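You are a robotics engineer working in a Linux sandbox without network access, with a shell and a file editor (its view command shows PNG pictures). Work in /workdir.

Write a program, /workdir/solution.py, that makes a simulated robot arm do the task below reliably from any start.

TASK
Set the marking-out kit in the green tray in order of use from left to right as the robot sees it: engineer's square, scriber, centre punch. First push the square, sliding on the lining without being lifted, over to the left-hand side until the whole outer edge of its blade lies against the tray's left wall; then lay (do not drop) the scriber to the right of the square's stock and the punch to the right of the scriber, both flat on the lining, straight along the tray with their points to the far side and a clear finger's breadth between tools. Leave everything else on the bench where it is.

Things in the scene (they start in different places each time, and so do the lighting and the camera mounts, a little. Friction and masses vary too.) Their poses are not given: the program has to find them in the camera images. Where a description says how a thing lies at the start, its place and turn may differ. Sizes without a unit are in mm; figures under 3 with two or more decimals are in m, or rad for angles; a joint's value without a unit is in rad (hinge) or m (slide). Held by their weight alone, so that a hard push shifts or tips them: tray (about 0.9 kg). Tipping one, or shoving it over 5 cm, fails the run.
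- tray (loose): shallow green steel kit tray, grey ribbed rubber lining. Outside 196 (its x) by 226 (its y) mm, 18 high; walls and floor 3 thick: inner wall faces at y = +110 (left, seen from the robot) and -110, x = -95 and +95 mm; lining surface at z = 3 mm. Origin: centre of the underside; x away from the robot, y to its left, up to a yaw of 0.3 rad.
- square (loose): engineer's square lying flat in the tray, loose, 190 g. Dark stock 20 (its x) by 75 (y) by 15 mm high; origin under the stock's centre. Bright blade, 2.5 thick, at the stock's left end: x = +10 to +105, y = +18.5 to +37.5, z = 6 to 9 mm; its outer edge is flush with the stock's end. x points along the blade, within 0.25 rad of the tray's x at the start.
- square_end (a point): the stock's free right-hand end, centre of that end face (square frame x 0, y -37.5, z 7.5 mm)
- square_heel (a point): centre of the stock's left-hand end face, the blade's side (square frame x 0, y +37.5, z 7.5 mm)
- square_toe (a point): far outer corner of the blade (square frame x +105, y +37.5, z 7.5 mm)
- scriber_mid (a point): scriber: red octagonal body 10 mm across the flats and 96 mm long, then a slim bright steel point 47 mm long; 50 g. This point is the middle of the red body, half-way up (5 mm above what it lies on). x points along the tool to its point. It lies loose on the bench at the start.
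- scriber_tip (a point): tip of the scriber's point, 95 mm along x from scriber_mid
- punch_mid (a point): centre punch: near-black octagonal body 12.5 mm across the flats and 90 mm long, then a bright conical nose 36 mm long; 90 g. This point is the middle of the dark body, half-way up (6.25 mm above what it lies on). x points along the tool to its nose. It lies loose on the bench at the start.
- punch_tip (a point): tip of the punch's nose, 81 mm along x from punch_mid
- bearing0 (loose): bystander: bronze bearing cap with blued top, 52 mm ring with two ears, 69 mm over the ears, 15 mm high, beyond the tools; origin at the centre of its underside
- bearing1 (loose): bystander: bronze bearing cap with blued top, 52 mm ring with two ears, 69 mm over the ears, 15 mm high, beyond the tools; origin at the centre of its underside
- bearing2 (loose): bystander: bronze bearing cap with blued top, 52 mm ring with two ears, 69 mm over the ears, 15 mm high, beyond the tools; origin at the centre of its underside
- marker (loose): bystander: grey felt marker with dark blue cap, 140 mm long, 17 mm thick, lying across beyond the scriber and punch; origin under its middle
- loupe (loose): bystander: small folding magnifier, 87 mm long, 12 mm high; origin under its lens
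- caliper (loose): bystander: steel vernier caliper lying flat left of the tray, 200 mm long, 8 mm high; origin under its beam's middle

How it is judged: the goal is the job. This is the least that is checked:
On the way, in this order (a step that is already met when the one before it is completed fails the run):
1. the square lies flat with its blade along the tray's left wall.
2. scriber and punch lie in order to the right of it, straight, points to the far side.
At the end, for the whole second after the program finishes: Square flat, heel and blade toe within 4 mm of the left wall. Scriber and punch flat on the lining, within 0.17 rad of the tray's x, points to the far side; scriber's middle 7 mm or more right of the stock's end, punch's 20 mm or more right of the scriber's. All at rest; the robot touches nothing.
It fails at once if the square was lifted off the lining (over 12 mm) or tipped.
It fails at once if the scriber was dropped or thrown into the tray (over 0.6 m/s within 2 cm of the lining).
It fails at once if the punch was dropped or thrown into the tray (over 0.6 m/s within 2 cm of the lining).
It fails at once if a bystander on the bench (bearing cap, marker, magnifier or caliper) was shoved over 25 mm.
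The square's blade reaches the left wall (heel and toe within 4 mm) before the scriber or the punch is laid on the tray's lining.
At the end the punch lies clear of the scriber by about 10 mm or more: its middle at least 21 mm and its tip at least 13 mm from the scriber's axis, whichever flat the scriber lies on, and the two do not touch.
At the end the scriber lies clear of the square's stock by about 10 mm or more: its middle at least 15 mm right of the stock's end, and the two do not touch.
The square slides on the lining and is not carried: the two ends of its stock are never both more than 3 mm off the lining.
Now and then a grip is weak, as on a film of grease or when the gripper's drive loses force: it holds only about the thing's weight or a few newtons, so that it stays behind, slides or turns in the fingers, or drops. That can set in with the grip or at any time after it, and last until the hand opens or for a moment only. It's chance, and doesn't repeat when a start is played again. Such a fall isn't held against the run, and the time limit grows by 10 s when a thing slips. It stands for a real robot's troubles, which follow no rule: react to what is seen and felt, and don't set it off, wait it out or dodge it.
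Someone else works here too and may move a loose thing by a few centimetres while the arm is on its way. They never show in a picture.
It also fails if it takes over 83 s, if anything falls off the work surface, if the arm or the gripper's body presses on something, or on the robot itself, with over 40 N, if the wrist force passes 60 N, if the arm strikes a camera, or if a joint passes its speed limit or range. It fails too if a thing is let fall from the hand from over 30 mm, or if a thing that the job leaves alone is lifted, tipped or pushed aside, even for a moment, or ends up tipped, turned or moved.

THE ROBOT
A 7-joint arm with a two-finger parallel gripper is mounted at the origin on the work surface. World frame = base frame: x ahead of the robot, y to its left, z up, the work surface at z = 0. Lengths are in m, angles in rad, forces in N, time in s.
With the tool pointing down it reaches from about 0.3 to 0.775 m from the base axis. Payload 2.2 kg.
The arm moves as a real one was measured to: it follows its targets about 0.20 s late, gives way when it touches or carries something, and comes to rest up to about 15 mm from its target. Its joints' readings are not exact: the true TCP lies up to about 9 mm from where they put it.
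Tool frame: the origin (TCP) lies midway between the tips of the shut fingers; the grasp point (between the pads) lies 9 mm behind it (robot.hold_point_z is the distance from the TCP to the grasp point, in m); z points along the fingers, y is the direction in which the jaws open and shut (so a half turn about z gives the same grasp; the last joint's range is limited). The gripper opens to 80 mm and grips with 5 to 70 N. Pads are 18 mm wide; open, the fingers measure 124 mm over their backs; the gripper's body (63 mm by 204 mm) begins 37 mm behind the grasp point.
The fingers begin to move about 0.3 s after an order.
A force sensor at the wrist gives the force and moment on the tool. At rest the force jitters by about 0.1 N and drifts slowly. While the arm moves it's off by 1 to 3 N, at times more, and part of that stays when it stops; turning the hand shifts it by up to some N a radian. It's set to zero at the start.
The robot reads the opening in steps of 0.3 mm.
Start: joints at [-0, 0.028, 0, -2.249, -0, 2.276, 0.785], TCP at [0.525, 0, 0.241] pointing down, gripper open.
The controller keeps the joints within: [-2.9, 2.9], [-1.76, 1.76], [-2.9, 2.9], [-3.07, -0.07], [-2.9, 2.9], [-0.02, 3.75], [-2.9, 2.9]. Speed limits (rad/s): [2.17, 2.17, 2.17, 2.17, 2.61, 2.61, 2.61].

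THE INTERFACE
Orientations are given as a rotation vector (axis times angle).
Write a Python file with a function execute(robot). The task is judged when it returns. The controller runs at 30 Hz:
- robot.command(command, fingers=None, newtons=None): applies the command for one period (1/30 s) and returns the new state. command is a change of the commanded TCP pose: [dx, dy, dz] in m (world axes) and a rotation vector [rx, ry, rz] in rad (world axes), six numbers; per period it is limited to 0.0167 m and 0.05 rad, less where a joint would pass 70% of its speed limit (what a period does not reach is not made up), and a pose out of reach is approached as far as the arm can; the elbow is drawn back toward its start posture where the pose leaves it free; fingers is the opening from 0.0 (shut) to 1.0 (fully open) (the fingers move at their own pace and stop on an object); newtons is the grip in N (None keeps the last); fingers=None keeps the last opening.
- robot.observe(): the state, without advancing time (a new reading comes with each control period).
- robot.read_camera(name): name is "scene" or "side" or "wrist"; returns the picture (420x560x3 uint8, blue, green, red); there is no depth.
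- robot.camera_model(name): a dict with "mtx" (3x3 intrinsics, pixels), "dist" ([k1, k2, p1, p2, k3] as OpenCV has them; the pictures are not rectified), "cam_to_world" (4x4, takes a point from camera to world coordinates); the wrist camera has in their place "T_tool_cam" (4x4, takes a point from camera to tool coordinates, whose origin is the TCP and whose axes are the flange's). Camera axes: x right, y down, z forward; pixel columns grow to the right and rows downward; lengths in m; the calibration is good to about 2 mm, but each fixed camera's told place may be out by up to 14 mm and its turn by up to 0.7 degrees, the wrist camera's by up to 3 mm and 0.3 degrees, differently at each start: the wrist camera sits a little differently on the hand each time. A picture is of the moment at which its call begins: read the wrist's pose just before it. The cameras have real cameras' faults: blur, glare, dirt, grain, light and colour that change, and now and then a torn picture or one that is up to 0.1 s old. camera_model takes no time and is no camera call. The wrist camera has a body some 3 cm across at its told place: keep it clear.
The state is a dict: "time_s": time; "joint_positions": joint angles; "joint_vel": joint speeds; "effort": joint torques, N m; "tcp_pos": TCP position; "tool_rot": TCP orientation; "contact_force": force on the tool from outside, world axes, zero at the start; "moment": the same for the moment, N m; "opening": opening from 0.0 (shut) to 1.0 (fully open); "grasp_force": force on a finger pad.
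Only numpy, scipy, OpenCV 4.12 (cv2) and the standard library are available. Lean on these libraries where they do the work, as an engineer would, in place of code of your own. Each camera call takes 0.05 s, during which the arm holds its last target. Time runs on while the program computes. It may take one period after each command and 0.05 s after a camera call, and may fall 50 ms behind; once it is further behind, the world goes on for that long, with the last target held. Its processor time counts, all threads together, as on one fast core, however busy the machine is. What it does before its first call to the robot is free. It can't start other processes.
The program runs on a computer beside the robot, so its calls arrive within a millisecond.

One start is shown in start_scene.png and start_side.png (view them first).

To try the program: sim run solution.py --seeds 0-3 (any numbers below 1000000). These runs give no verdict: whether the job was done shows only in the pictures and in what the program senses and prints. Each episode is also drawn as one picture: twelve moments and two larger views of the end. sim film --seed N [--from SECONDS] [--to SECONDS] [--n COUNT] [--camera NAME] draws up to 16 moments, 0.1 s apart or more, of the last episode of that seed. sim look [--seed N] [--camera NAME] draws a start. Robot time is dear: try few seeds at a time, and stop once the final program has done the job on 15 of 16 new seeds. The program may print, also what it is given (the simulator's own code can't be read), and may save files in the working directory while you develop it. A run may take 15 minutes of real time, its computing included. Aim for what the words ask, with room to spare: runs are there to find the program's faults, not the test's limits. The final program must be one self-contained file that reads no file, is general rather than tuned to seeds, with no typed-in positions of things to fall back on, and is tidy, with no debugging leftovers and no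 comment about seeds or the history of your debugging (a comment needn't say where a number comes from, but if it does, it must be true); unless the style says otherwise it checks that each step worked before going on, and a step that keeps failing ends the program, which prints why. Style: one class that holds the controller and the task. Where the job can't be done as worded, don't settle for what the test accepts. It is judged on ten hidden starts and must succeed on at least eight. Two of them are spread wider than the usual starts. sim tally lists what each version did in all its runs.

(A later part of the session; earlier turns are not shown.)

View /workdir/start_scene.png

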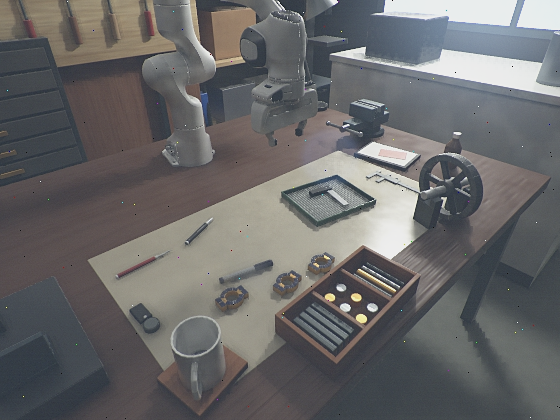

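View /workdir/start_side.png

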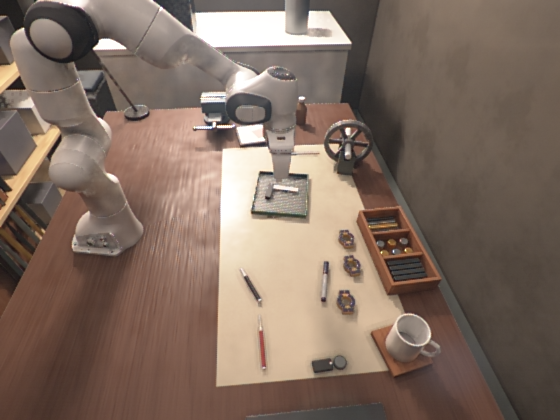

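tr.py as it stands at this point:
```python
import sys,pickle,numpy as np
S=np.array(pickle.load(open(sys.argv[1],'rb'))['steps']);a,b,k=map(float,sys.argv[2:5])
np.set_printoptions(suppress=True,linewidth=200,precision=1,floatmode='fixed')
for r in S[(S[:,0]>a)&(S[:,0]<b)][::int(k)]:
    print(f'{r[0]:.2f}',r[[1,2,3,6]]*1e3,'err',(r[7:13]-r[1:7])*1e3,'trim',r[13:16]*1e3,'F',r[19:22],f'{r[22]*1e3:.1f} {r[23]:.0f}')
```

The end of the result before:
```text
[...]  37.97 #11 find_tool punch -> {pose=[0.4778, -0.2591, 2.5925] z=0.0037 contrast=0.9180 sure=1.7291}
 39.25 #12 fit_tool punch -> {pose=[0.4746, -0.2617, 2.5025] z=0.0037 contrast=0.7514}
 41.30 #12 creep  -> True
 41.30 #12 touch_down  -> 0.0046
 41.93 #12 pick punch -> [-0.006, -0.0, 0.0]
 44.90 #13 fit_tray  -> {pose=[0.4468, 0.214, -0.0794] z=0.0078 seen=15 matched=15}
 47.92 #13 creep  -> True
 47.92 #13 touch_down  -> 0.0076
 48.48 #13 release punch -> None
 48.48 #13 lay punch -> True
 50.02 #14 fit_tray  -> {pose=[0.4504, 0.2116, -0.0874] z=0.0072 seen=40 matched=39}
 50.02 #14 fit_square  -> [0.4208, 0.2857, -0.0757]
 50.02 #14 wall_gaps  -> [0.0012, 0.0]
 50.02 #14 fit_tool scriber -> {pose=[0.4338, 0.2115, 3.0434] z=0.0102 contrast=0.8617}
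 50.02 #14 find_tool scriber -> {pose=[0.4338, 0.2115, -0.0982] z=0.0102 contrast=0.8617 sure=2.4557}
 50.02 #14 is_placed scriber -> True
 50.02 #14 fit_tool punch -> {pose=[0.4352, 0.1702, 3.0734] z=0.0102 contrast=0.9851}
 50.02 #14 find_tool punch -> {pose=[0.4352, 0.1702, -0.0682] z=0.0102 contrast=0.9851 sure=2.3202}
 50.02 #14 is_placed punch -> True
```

View /workdir/data/r2179341.png

View /workdir/data/r2179161.png

```bash
cd /workdir; python3 tr.py data/r2179341.pkl 6.7 12 3; python3 tr.py data/r2179341.pkl 39 43 4;  python3 tr.py data/r2179341.pkl 47 49.4 3
```

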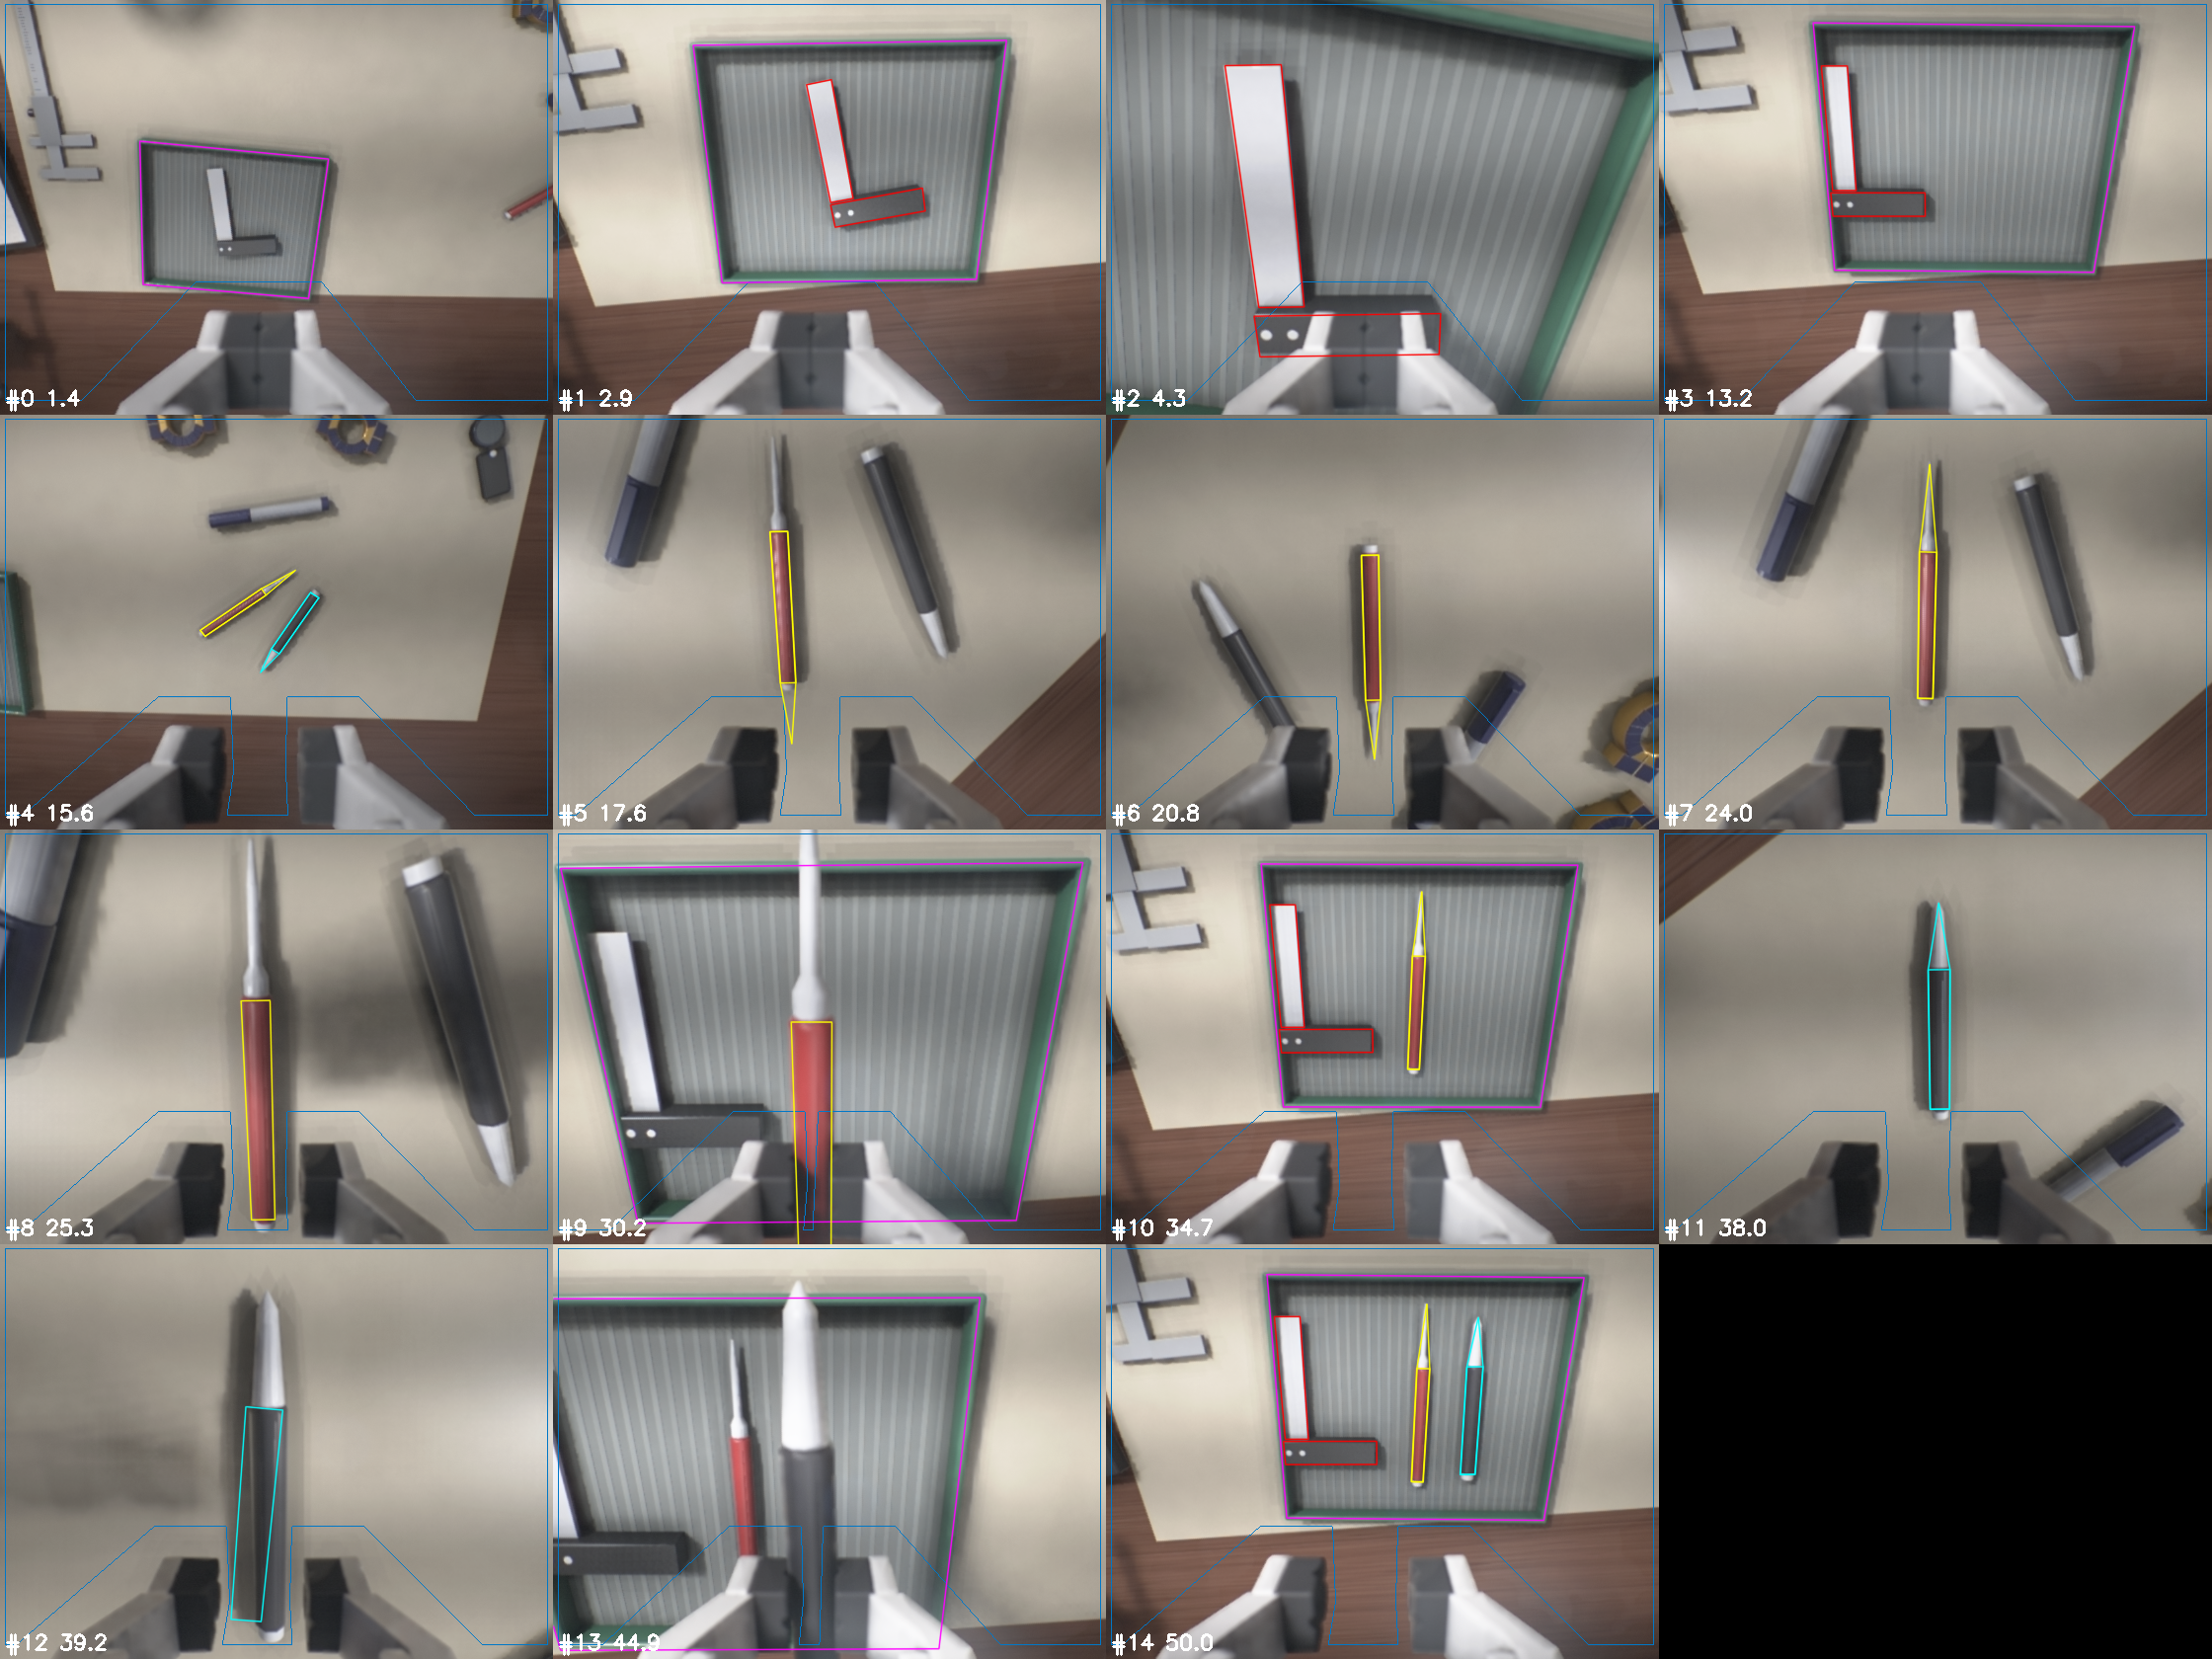

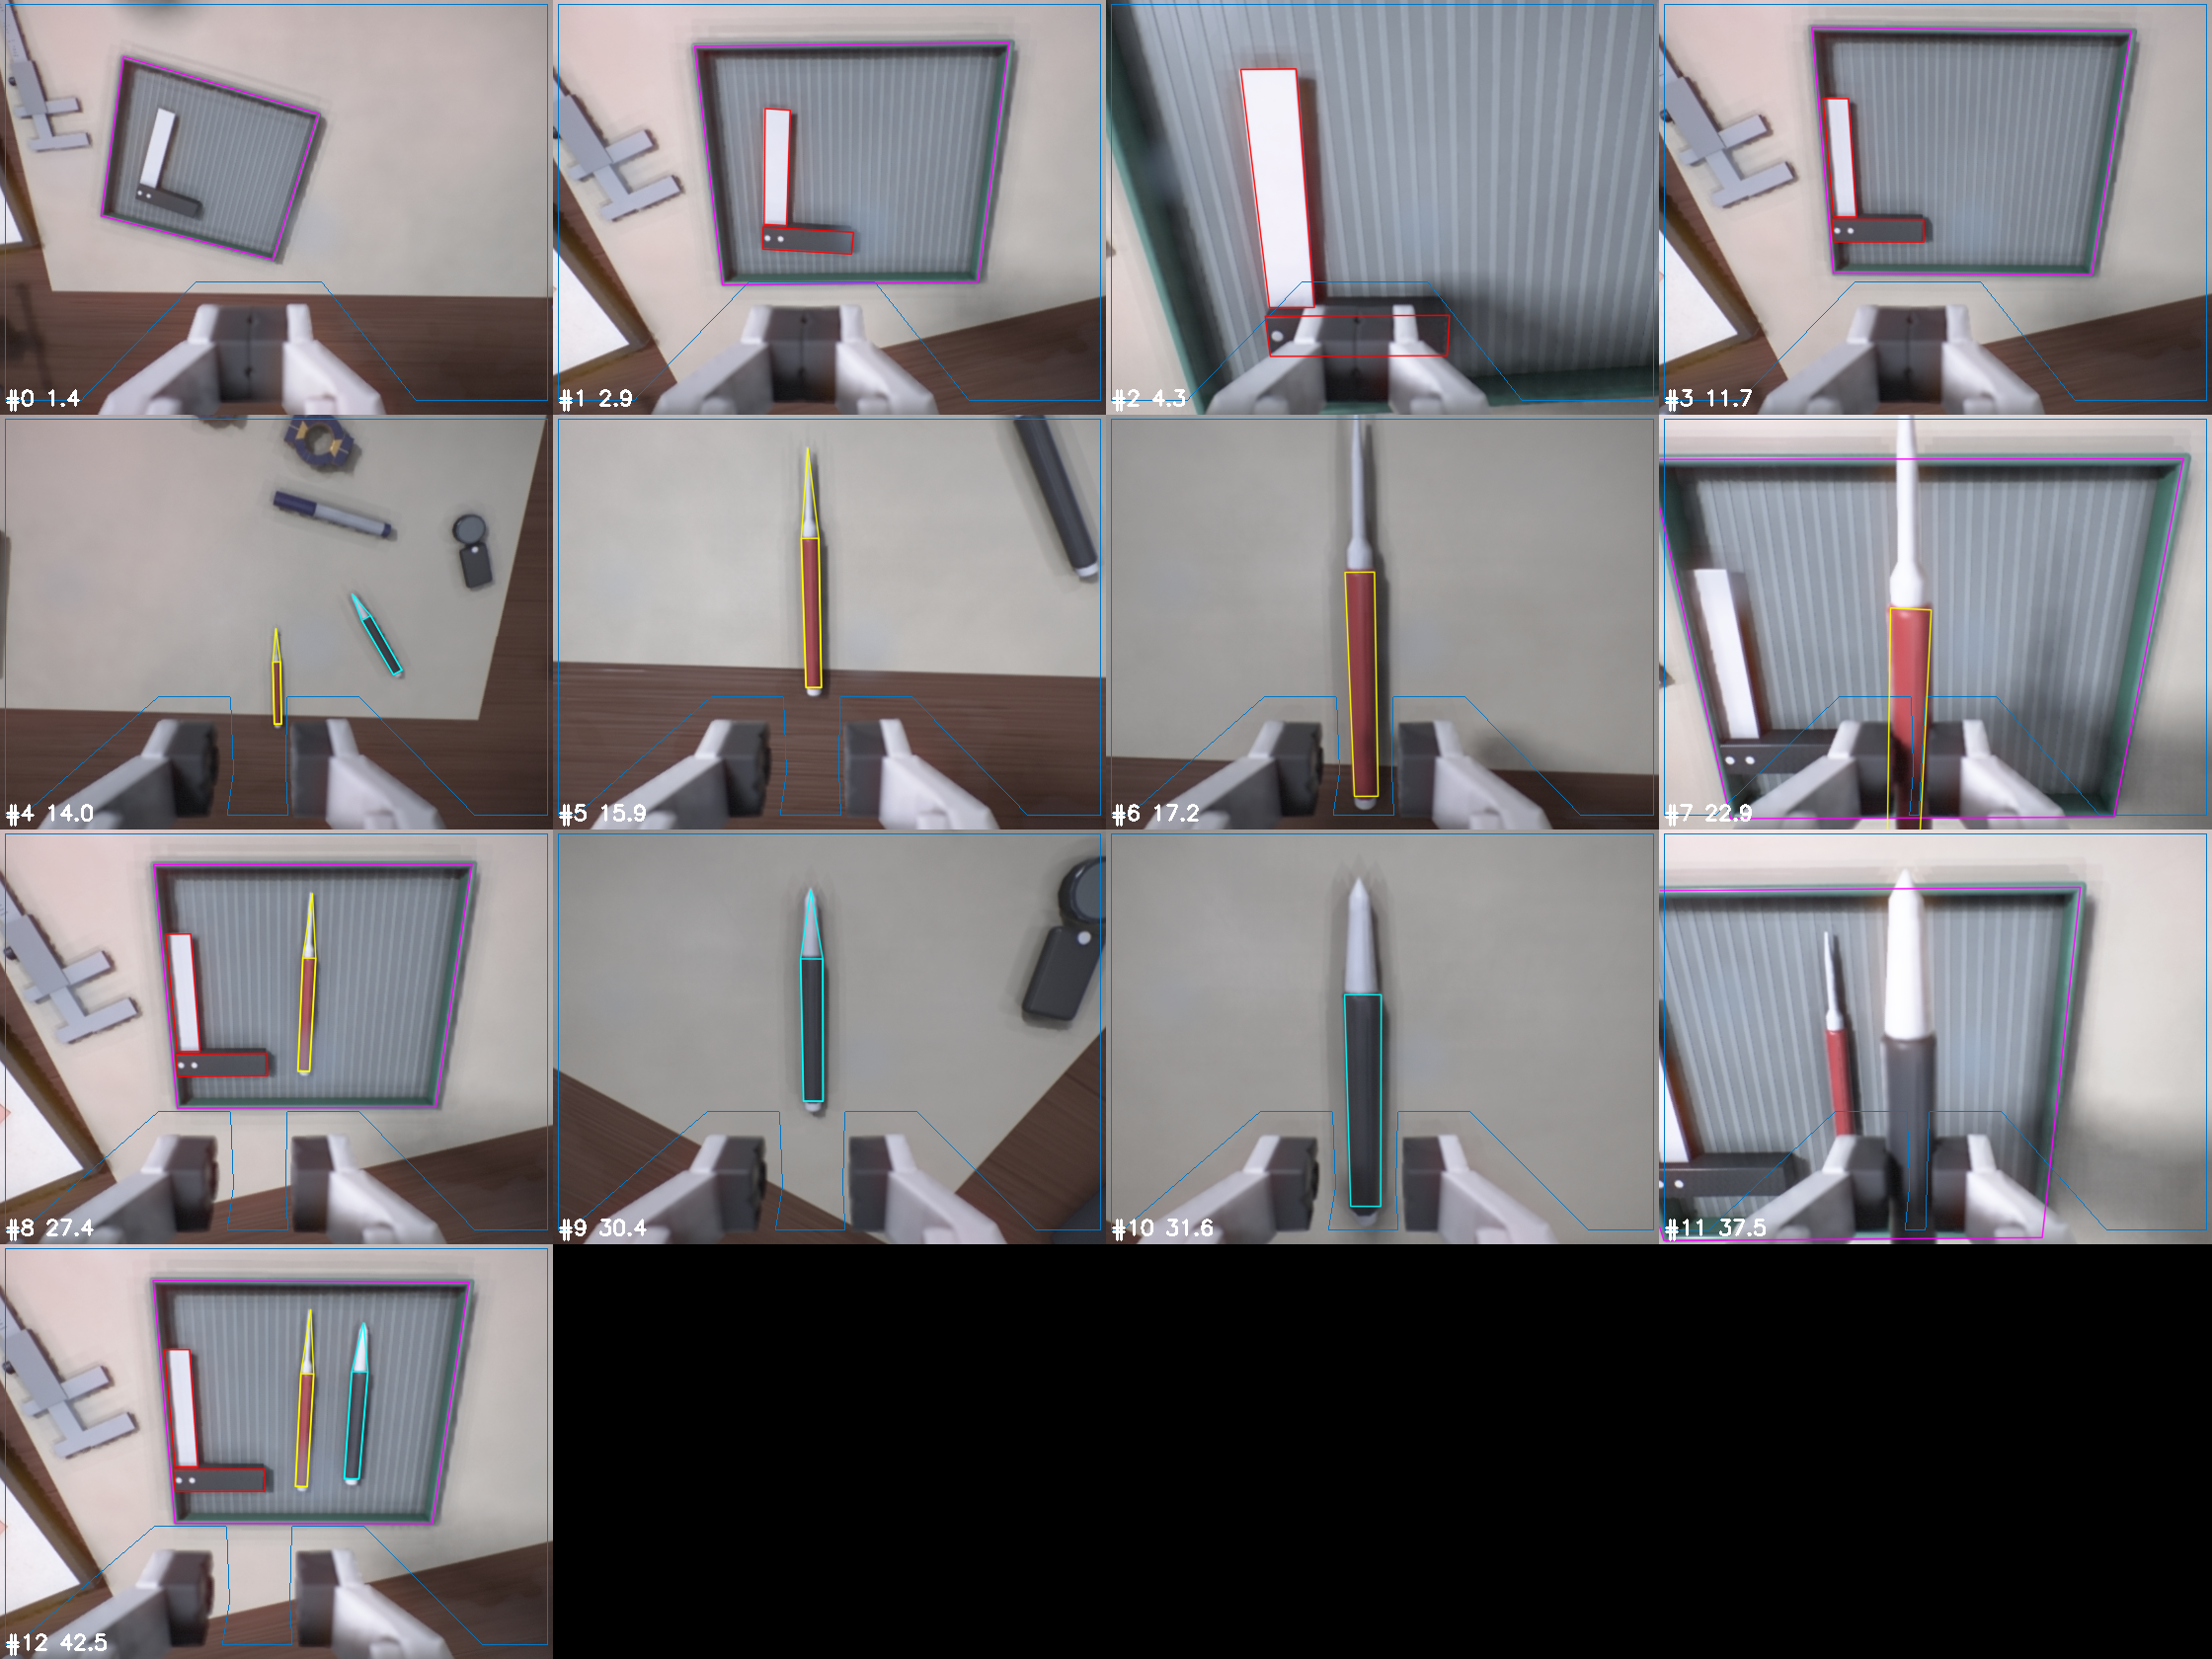

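```text
6.72 [442.7 192.0   2.3 104.6] err [-0.3 -0.9  6.9 -2.0 -0.5 -0.2] trim [2.7 1.3 2.0] F [-0.1  0.0  0.0] 0.3 0
6.82 [442.7 192.0  -0.2 104.6] err [-0.3 -0.6  6.9 -2.3 -0.8  0.5] trim [2.7 1.4 2.0] F [-9.8 -5.5 31.7] 0.3 18
6.92 [442.7 192.0   7.7 104.6] err [ 0.0 -0.5 -0.9 -2.3 -1.6  0.8] trim [2.7 1.5 2.0] F [-2.9 -1.4  6.8] 0.3 3
7.02 [442.7 192.0   7.7 104.6] err [ 0.4 -0.4 -0.6 -2.0 -2.4  2.6] trim [2.7 1.6 2.0] F [ 0.2 -0.1 -0.0] 0.3 0
7.12 [442.7 192.0   7.7 104.6] err [ 0.6 -0.3 -0.5 -1.9 -2.6  3.1] trim [2.6 1.6 2.1] F [ 0.1 -0.2 -0.1] 0.3 0
7.22 [442.7 192.0   7.7 104.6] err [ 0.6 -0.3 -0.5 -1.7 -2.5  2.2] trim [2.6 1.6 2.1] F [-0.0 -0.2  0.1] 0.3 0
7.32 [442.1 192.2   7.7 104.6] err [ 1.1 -0.6 -0.5 -1.4 -2.4  0.9] trim [2.5 1.7 2.2] F [ 0.1 -0.1  0.1] 0.3 0
7.42 [440.0 192.8   7.7 104.6] err [ 3.3 -1.2 -0.5 -1.2 -2.4  0.3] trim [2.4 1.7 2.3] F [ 0.1 -0.4 -0.0] 0.3 0
7.52 [437.1 194.3   7.7 104.6] err [ 6.0 -2.2 -0.5 -1.1 -2.6  1.3] trim [2.3 1.8 2.3] F [-0.0 -0.5  0.1] 0.3 0
7.62 [435.4 196.9   7.7 103.5] err [ 6.9 -3.6 -0.6 -1.0 -2.6  5.3] trim [2.1 1.8 2.4] F [ 0.2 -0.5  0.2] 0.3 0
7.72 [435.1 200.6   7.7  96.5] err [ 6.0 -5.5 -0.8 -0.5 -2.2 14.3] trim [1.6 1.8 2.5] F [ 1.2 -0.3  0.4] 0.3 0
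7.82 [435.3 204.5   7.7  82.4] err [ 4.8 -7.2 -0.8  0.3 -1.8 29.0] trim [1.0 1.8 2.6] F [ 0.3 -1.1  0.4] 0.3 0
7.92 [435.6 208.5   7.7  65.9] err [ 3.2 -8.1 -0.8  1.3 -1.3 38.4] trim [0.4 1.8 2.7] F [ 0.8 -1.1  0.6] 0.3 0
8.02 [435.9 212.4   7.7  49.3] err [ 1.4 -8.2 -0.7  2.1 -1.3 42.1] trim [0.1 1.9 2.8] F [-0.0 -0.9 -0.3] 0.3 0
8.12 [436.1 216.4   7.7  32.7] err [-0.3 -7.8 -0.4  2.8 -2.2 43.4] trim [-0.1  2.0  2.8] F [-0.1 -0.5 -0.7] 0.3 0
8.22 [436.4 220.3   7.7  16.1] err [-1.2 -7.3  0.3  3.3 -3.6 43.4] trim [-0.1  2.1  2.9] F [ 0.2 -0.6 -0.1] 0.3 0
8.32 [436.7 224.3   7.7  -0.5] err [-1.6 -7.2  1.1  3.1 -4.0 42.5] trim [0.0 2.1 2.8] F [-0.3 -0.2 -0.2] 0.3 0
8.42 [437.0 228.2   7.7 -17.0] err [-1.6 -7.4  1.7  2.8 -4.0 41.2] trim [0.2 2.1 2.7] F [-0.5 -0.7 -0.2] 0.3 0
8.52 [437.3 232.2   7.7 -33.6] err [-1.4 -7.6  2.0  2.4 -3.7 39.9] trim [0.3 2.1 2.4] F [-0.1 -0.6 -0.2] 0.3 0
8.62 [437.6 236.2   7.7 -50.2] err [-1.3 -7.8  1.9  2.0 -3.3 38.7] trim [0.4 2.2 2.2] F [-0.2 -0.3  0.6] 0.3 0
8.72 [437.9 240.1   7.7 -64.3] err [-1.1 -7.9  1.9  1.8 -3.1 35.2] trim [0.5 2.3 2.0] F [ 0.2 -0.7  0.2] 0.3 0
8.82 [438.2 244.1   7.7 -71.2] err [-0.9 -7.9  1.9  1.5 -3.0 25.6] trim [0.5 2.4 1.8] F [ 0.2 -0.5  0.4] 0.3 0
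8.92 [438.4 248.0   7.7 -72.4] err [-0.8 -7.8  1.9  1.3 -2.8 14.2] trim [0.6 2.4 1.5] F [-0.2 -0.8  0.5] 0.3 0
9.02 [438.7 252.0   7.7 -72.4] err [-0.8 -7.6  1.8  1.1 -2.7  7.3] trim [0.6 2.5 1.3] F [ 0.2 -0.2  0.8] 0.3 0
9.12 [439.0 255.9   7.7 -72.4] err [-0.8 -7.5  1.7  0.8 -2.5  4.4] trim [0.6 2.6 1.1] F [-0.1 -0.2  0.7] 0.3 0
9.22 [439.3 259.9   7.7 -72.4] err [-0.9 -7.3  1.6  0.7 -2.2  3.1] trim [0.7 2.6 0.9] F [-0.4 -0.4  0.5] 0.3 0
9.32 [439.6 263.9   7.7 -72.4] err [-0.9 -7.2  1.3  0.5 -1.9  2.6] trim [0.7 2.6 0.7] F [-0.3 -0.7  0.7] 0.3 0
9.42 [439.9 267.8   7.7 -72.4] err [-0.9 -7.2  1.2  0.4 -1.7  2.3] trim [0.8 2.7 0.5] F [-0.1 -0.3  0.5] 0.3 0
9.52 [440.2 271.8   7.7 -72.4] err [-0.8 -7.2  1.0  0.2 -1.4  1.9] trim [0.8 2.7 0.4] F [-0.4 -0.7  0.3] 0.3 0
9.62 [440.4 275.7   7.7 -72.4] err [-0.8 -7.3  0.8  0.1 -1.2  1.5] trim [0.9 2.7 0.3] F [-0.4 -0.6  0.6] 0.3 0
9.72 [440.7 279.6   7.7 -72.4] err [-0.7 -7.3  0.7  0.1 -1.1  1.1] trim [0.9 2.7 0.2] F [-0.5 -0.5  0.5] 0.3 0
9.82 [440.9 282.5   7.7 -72.4] err [-0.5 -6.2  0.7  0.0 -1.0  0.8] trim [0.9 2.8 0.1] F [-0.1 -1.0  0.7] 0.3 0
9.92 [441.0 283.6   7.7 -72.4] err [-0.3 -3.7  0.6 -0.0 -1.0  0.4] trim [ 0.9  2.8 -0.0] F [ 0.0 -0.5  0.9] 0.3 0
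10.02 [441.0 283.6   7.7 -72.4] err [ 0.0 -1.0  0.4  0.0 -1.0 -0.0] trim [ 0.9  2.9 -0.1] F [-0.3 -0.4  0.8] 0.3 0
10.12 [441.0 283.8   7.7 -72.4] err [ 0.3 -0.3  0.0  0.2 -1.3  0.5] trim [ 0.9  2.9 -0.1] F [-0.2 -0.4  0.0] 0.3 0
10.22 [441.1 284.9   7.7 -72.4] err [ 0.2 -1.5 -0.1 -0.0 -1.0  0.1] trim [ 0.9  2.9 -0.1] F [-0.2 -0.4 -0.1] 0.3 0
10.32 [441.2 286.4   7.7 -72.4] err [ 0.2 -2.7 -0.3 -0.5 -0.2 -1.0] trim [ 0.8  2.9 -0.1] F [-0.3 -0.8  0.5] 0.3 0
10.42 [441.3 287.9   7.7 -72.4] err [ 0.3 -3.7 -0.3 -1.0  0.6 -1.7] trim [ 0.8  2.9 -0.1] F [-0.3 -0.6  0.1] 0.3 0
10.52 [441.4 289.4   7.7 -72.4] err [ 0.4 -3.8 -0.2 -0.8  0.2 -1.5] trim [ 0.7  2.9 -0.0] F [-0.2 -0.5  0.2] 0.3 0
10.62 [441.5 290.9   7.7 -72.4] err [ 0.3 -3.5 -0.3 -0.5 -0.2 -1.2] trim [0.6 2.9 0.0] F [-0.2 -0.8  0.5] 0.3 0
10.72 [441.7 292.4   7.7 -72.4] err [ 0.2 -3.2 -0.2 -0.4 -0.4 -1.0] trim [0.6 2.9 0.0] F [ 0.1 -0.4  0.7] 0.3 0
10.82 [441.8 293.9   7.7 -72.4] err [ 0.2 -3.2 -0.2 -0.4 -0.4 -1.0] trim [0.5 2.9 0.1] F [-0.2 -0.6  0.7] 0.3 0
10.92 [441.9 295.4   7.7 -72.4] err [ 0.2 -3.3 -0.2 -0.4 -0.3 -1.1] trim [0.5 2.9 0.1] F [-0.3 -0.4  0.8] 0.3 0
11.02 [442.0 296.9   7.7 -72.4] err [ 0.2 -3.4 -0.2 -0.5 -0.3 -1.2] trim [0.4 2.9 0.1] F [-0.2 -0.6  0.4] 0.3 0
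11.12 [442.1 298.4   7.7 -72.4] err [ 0.1 -3.6 -0.2 -0.6 -0.1 -1.3] trim [0.4 2.9 0.1] F [-0.3 -3.3  1.3] 0.3 2
11.22 [442.2 294.8   7.8 -72.4] err [-0.1  0.1 -0.2 -1.7  1.6 -2.3] trim [0.4 2.9 0.2] F [-0.2 -2.4  0.9] 0.3 1
11.32 [442.7 294.0   8.4 -72.4] err [-0.4  0.8 -0.9 -1.9  1.7 -2.7] trim [0.4 2.9 0.2] F [-0.4 -0.5  0.1] 0.3 0
11.42 [443.7 291.9  10.0 -72.4] err [-1.4  2.8 -2.5 -1.9  1.7 -2.8] trim [0.4 2.9 0.2] F [-0.2 -0.2  0.0] 0.3 0
11.52 [444.6 290.2  11.4 -72.4] err [-1.9  4.0 -3.8 -1.8  1.7 -4.0] trim [0.4 2.9 0.3] F [-0.0  0.2 -0.1] 0.3 0
11.62 [444.8 289.7  11.7 -72.4] err [-1.2  3.2 -4.1 -1.7  1.6 -7.0] trim [0.4 2.8 0.5] F [-0.4  0.0 -0.2] 0.3 0
11.72 [444.8 289.7  12.4 -72.4] err [-0.1  1.9 -4.3 -1.3  0.9 -9.4] trim [0.5 2.5 0.9] F [-0.2 -0.2  0.1] 0.3 0
11.82 [444.8 289.7  20.8 -72.4] err [  0.8   1.3 -12.0  -0.6  -0.2  -9.1] trim [0.4 2.3 1.4] F [-0.1 -0.2 -0.1] 0.3 0
11.92 [444.8 289.6  43.3 -72.4] err [  1.7   1.9 -32.3   0.9  -2.4  -7.6] trim [0.4 2.3 1.4] F [-0.3  0.3 -0.7] 0.3 0
39.02 [ 472.7 -256.0   43.7 2592.5] err [-1.3  1.9 -3.9  2.8  9.2  7.0] trim [ 3.5 -2.8  2.2] F [ 0.5  2.8 -0.3] 24.4 0
39.15 [ 472.7 -256.0   43.7 2592.5] err [ 0.4 -0.7 -1.7  1.1  2.9  3.4] trim [ 3.6 -3.0  2.7] F [0.3 2.6 0.4] 24.4 0
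39.33 [ 472.7 -256.0   43.7 2592.3] err [ 1.4 -0.8 -0.3 -0.0 -0.5  4.0] trim [ 3.5 -2.8  2.9] F [0.4 3.1 0.2] 24.4 0
39.47 [ 472.2 -256.4   40.2 2576.7] err [ 2.4  0.4  3.3  0.6 -1.0 20.6] trim [ 3.2 -2.7  3.0] F [0.6 2.8 0.2] 24.4 0
39.60 [ 470.6 -257.5   29.5 2528.6] err [ 3.9  2.0 13.5  1.1 -0.4 58.3] trim [ 2.9 -2.8  3.0] F [0.4 2.7 0.6] 24.4 0
39.73 [ 469.8 -258.1   24.0 2503.7] err [ 3.3  1.9 14.5 -0.1  1.0 51.6] trim [ 2.7 -2.8  2.9] F [0.7 2.6 0.2] 24.4 0
39.87 [ 469.8 -258.2   23.7 2502.5] err [ 1.0  0.9  6.6 -1.8  3.0 25.4] trim [ 2.5 -3.0  2.2] F [ 0.7  2.7 -0.1] 24.4 0
40.00 [ 469.8 -258.2   23.7 2502.5] err [-1.0  0.1  0.8  0.1  3.2 12.4] trim [ 2.5 -3.1  1.5] F [ 0.4  2.9 -0.2] 24.4 0
40.13 [ 469.8 -258.2   23.7 2502.5] err [-1.9 -0.5 -1.1  1.7  2.8  4.5] trim [ 2.7 -3.0  1.6] F [0.6 2.6 0.0] 24.4 0
40.27 [ 469.8 -258.2   23.5 2502.5] err [-0.8  0.1 -0.5  1.9  1.4  1.0] trim [ 3.0 -3.0  1.7] F [0.5 2.8 0.3] 24.4 0
40.40 [ 469.8 -258.2   20.8 2502.5] err [ 0.4  0.9  2.5  2.7 -0.4  1.2] trim [ 3.1 -3.1  1.7] F [0.8 2.6 0.4] 24.4 0
40.53 [ 469.8 -258.2   17.5 2502.5] err [ 0.6  1.2  5.4  6.8 -3.1 -0.9] trim [ 3.0 -3.3  1.7] F [ 0.9  2.7 -0.0] 24.4 0
40.67 [ 469.8 -258.2   14.2 2502.5] err [-0.0  0.6  6.6  6.7 -3.5 -2.6] trim [ 2.9 -3.4  1.7] F [1.1 2.9 0.3] 24.4 0
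40.80 [ 469.8 -258.2   10.8 2502.5] err [-0.3  0.7  6.7  5.9 -2.7 -2.3] trim [ 2.9 -3.5  1.7] F [0.7 2.5 0.2] 24.4 0
40.93 [ 469.8 -258.2    7.5 2502.5] err [-0.5  0.5  6.5  5.0 -2.1 -2.2] trim [ 3.0 -3.6  1.7] F [ 0.9  3.0 -0.1] 24.4 0
41.07 [ 469.8 -258.2    4.2 2502.5] err [-0.3  0.6  6.3  4.3 -2.0 -1.5] trim [ 3.1 -3.7  1.7] F [0.6 2.7 0.1] 24.4 0
41.20 [ 469.8 -258.2    0.8 2502.5] err [ 0.1  1.2  6.3  4.0 -2.1 -0.2] trim [ 3.1 -3.9  1.7] F [ 0.4  2.7 -0.1] 24.4 0
41.33 [ 469.8 -258.2    6.1 2502.5] err [ 0.4  1.3 -1.5  4.2 -2.9 -0.8] trim [ 3.1 -4.0  1.7] F [-4.2  5.9  6.4] 24.4 3
41.47 [ 469.8 -258.2    6.1 2502.5] err [ 0.8  1.2 -1.2  2.4 -2.7 -1.5] trim [ 3.0 -4.3  1.7] F [ 0.3  2.8 -0.1] 24.4 0
41.60 [ 469.8 -258.2    6.1 2502.5] err [ 1.3  1.0 -0.9 -0.6 -1.8  0.7] trim [ 2.8 -4.5  1.8] F [0.6 2.7 0.2] 24.4 0
41.73 [ 469.8 -258.2    6.1 2502.5] err [ 1.0  0.6 -0.9 -0.6 -1.8  0.6] trim [ 2.6 -4.6  1.9] F [0.8 3.0 0.4] 15.3 0
41.87 [ 469.8 -258.2    6.1 2502.5] err [ 0.5 -0.4 -0.9  0.5 -2.4 -2.3] trim [ 2.4 -4.7  2.1] F [ 0.7  2.8 -0.1] 11.9 34
42.00 [ 469.8 -258.2    6.7 2502.5] err [ 0.4 -0.7 -1.4 -0.9 -1.6  0.8] trim [ 2.3 -4.6  2.3] F [ 0.7  2.7 -0.1] 11.9 34
42.13 [ 469.8 -258.2   18.5 2502.5] err [  0.4  -0.7 -13.2  -2.7  -0.6   0.3] trim [ 2.3 -4.4  2.4] F [ 0.6  2.9 -0.9] 11.9 34
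42.27 [ 469.8 -257.7   47.9 2499.9] err [  1.9  -1.6 -39.1  -5.4  -3.0   2.1] trim [ 2.3 -4.4  2.4] F [ 0.1  3.1 -2.1] 11.9 34
42.40 [ 469.6 -248.2   70.5 2442.5] err [  5.5 -11.8 -45.8  -3.7  -3.3  56.1] trim [ 2.2 -4.4  2.4] F [ 0.6  3.2 -2.6] 11.9 34
42.53 [ 469.2 -224.1   76.1 2297.2] err [ 10.2 -34.8 -24.6  -0.4  -9.7 154.9] trim [ 2.2 -4.4  2.4] F [ 1.5  1.3 -0.9] 11.9 34
42.67 [ 468.7 -196.9   78.0 2132.9] err [ 12.7 -47.2  -7.3  -4.7 -23.8 209.6] trim [ 2.2 -4.4  2.5] F [0.8 1.1 1.1] 11.9 34
42.80 [ 468.2 -169.7   79.9 1968.7] err [ 11.2 -44.1  -4.3  -2.3 -15.5 232.2] trim [ 2.2 -4.4  2.5] F [ 1.0  1.8 -1.3] 11.9 34
42.93 [ 467.7 -142.5   81.8 1804.4] err [  9.7 -38.4  -6.2  -0.3  -2.5 243.2] trim [ 2.2 -4.4  2.5] F [ 1.0  1.4 -1.0] 11.9 34
47.02 [433.7 175.0  22.7 -79.4] err [-0.1 -1.8 -1.3 -2.9  2.3 -0.7] trim [ 1.8 -0.1  2.1] F [-0.1  0.3 -0.5] 11.9 34
47.12 [433.7 175.0  21.5 -79.4] err [-0.3 -1.4 -0.1 -2.6  2.5 -1.9] trim [1.8 0.1 2.1] F [-0.1  0.0 -0.6] 11.9 34
47.22 [433.7 175.0  19.0 -79.4] err [-0.5 -0.9  2.4 -1.7  2.9 -1.4] trim [1.9 0.3 2.1] F [-0.2  0.1 -0.6] 11.9 34
47.32 [433.7 175.0  16.5 -79.4] err [-0.5 -0.8  4.3 -0.5  2.7 -1.9] trim [1.9 0.4 2.1] F [-0.1 -0.0 -0.6] 11.9 34
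47.42 [433.7 175.0  14.0 -79.4] err [-0.7 -1.1  5.4  0.2  2.2 -2.6] trim [2.0 0.5 2.1] F [-0.2 -0.2 -0.7] 11.9 34
47.52 [433.7 175.0  11.5 -79.4] err [-1.0 -1.3  5.6  0.4  2.0 -3.0] trim [2.1 0.7 2.1] F [-0.1 -0.3 -0.4] 11.9 34
47.62 [433.7 175.0   9.0 -79.4] err [-1.2 -1.3  5.6  0.1  1.9 -2.6] trim [2.3 0.8 2.1] F [-0.3  0.2 -1.0] 11.9 34
47.72 [433.7 175.0   6.5 -79.4] err [-1.2 -1.0  5.5 -0.1  1.7 -1.9] trim [2.4 1.0 2.1] F [-0.4 -0.1 -0.9] 11.9 34
47.82 [433.7 175.0   4.0 -79.4] err [-1.1 -0.7  5.4  0.1  1.5 -1.5] trim [2.6 1.1 2.1] F [-0.3  0.1 -0.6] 11.9 34
47.92 [433.7 175.0   1.5 -79.4] err [-0.5 -0.3  6.1  1.2 -0.5 -1.5] trim [2.7 1.2 2.1] F [-1.3 -0.1  4.1] 11.9 34
48.02 [433.7 175.0   7.6 -79.4] err [ 0.6  0.1  0.1  2.7 -3.9 -1.7] trim [2.7 1.2 2.1] F [-1.0 -0.2  2.5] 11.9 34
48.12 [433.7 175.0   7.6 -79.4] err [ 0.7  0.2  0.2  2.8 -4.2 -1.7] trim [2.6 1.2 2.1] F [-1.1 -0.2  2.3] 11.9 34
48.22 [433.7 175.0   7.6 -79.4] err [ 1.0  0.3  0.3  3.0 -4.6 -1.7] trim [2.5 1.1 2.1] F [-0.6 -0.1  1.7] 11.9 34
48.32 [433.7 175.0   7.6 -79.4] err [ 1.0  0.3  0.3  3.1 -4.7 -1.8] trim [2.4 1.1 2.1] F [-0.8  0.1  1.6] 11.9 34
48.42 [433.7 175.0   7.6 -79.4] err [ 1.0  0.3  0.3  3.0 -4.7 -1.7] trim [2.2 1.1 2.1] F [-0.5 -0.1  0.2] 18.0 0
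48.52 [433.7 175.0   7.7 -79.4] err [ 1.0  0.3  0.2  2.8 -4.8 -1.3] trim [2.1 1.0 2.0] F [-0.2 -0.0  0.4] 23.8 0
48.62 [433.7 175.0  12.6 -79.4] err [ 1.0  0.4 -4.7  2.6 -4.9 -1.4] trim [2.0 1.0 2.0] F [-0.2 -0.1  0.4] 24.4 0
48.72 [433.7 175.0  31.6 -79.4] err [  1.1   0.8 -23.3   2.3  -5.7  -3.0] trim [1.9 0.9 2.0] F [-0.2 -0.1  0.1] 24.4 0
48.82 [433.9 175.9  61.8 -79.4] err [  1.4   0.7 -49.4   1.6  -4.2  -3.1] trim [1.8 0.9 2.0] F [-0.9 -0.7 -1.1] 24.4 0
48.92 [435.3 182.2  93.0 -79.4] err [  2.0  -4.0 -67.0   0.0   0.1  -2.5] trim [1.8 0.9 2.0] F [-0.9 -0.3 -2.4] 24.4 0
49.02 [438.1 194.7 122.7 -79.4] err [  2.6 -13.2 -71.8  -0.6   2.7  -2.3] trim [1.8 0.9 2.0] F [ 0.7 -0.5 -0.4] 24.4 0
49.12 [441.4 209.4 151.9 -79.4] err [  2.7 -20.4 -68.7   0.2   4.0  -2.5] trim [1.8 0.9 2.0] F [-0.5 -0.6  0.4] 24.4 0
49.22 [444.7 224.2 181.0 -79.4] err [  3.0 -22.8 -63.0   2.1   2.8  -2.6] trim [1.8 0.9 2.0] F [ 0.1 -0.8  0.8] 24.4 0
49.32 [447.6 236.7 205.8 -79.4] err [  1.9 -19.9 -54.1   5.1   1.4  -1.2] trim [1.8 0.9 2.0] F [-0.1 -0.0 -0.3] 24.4 0
```

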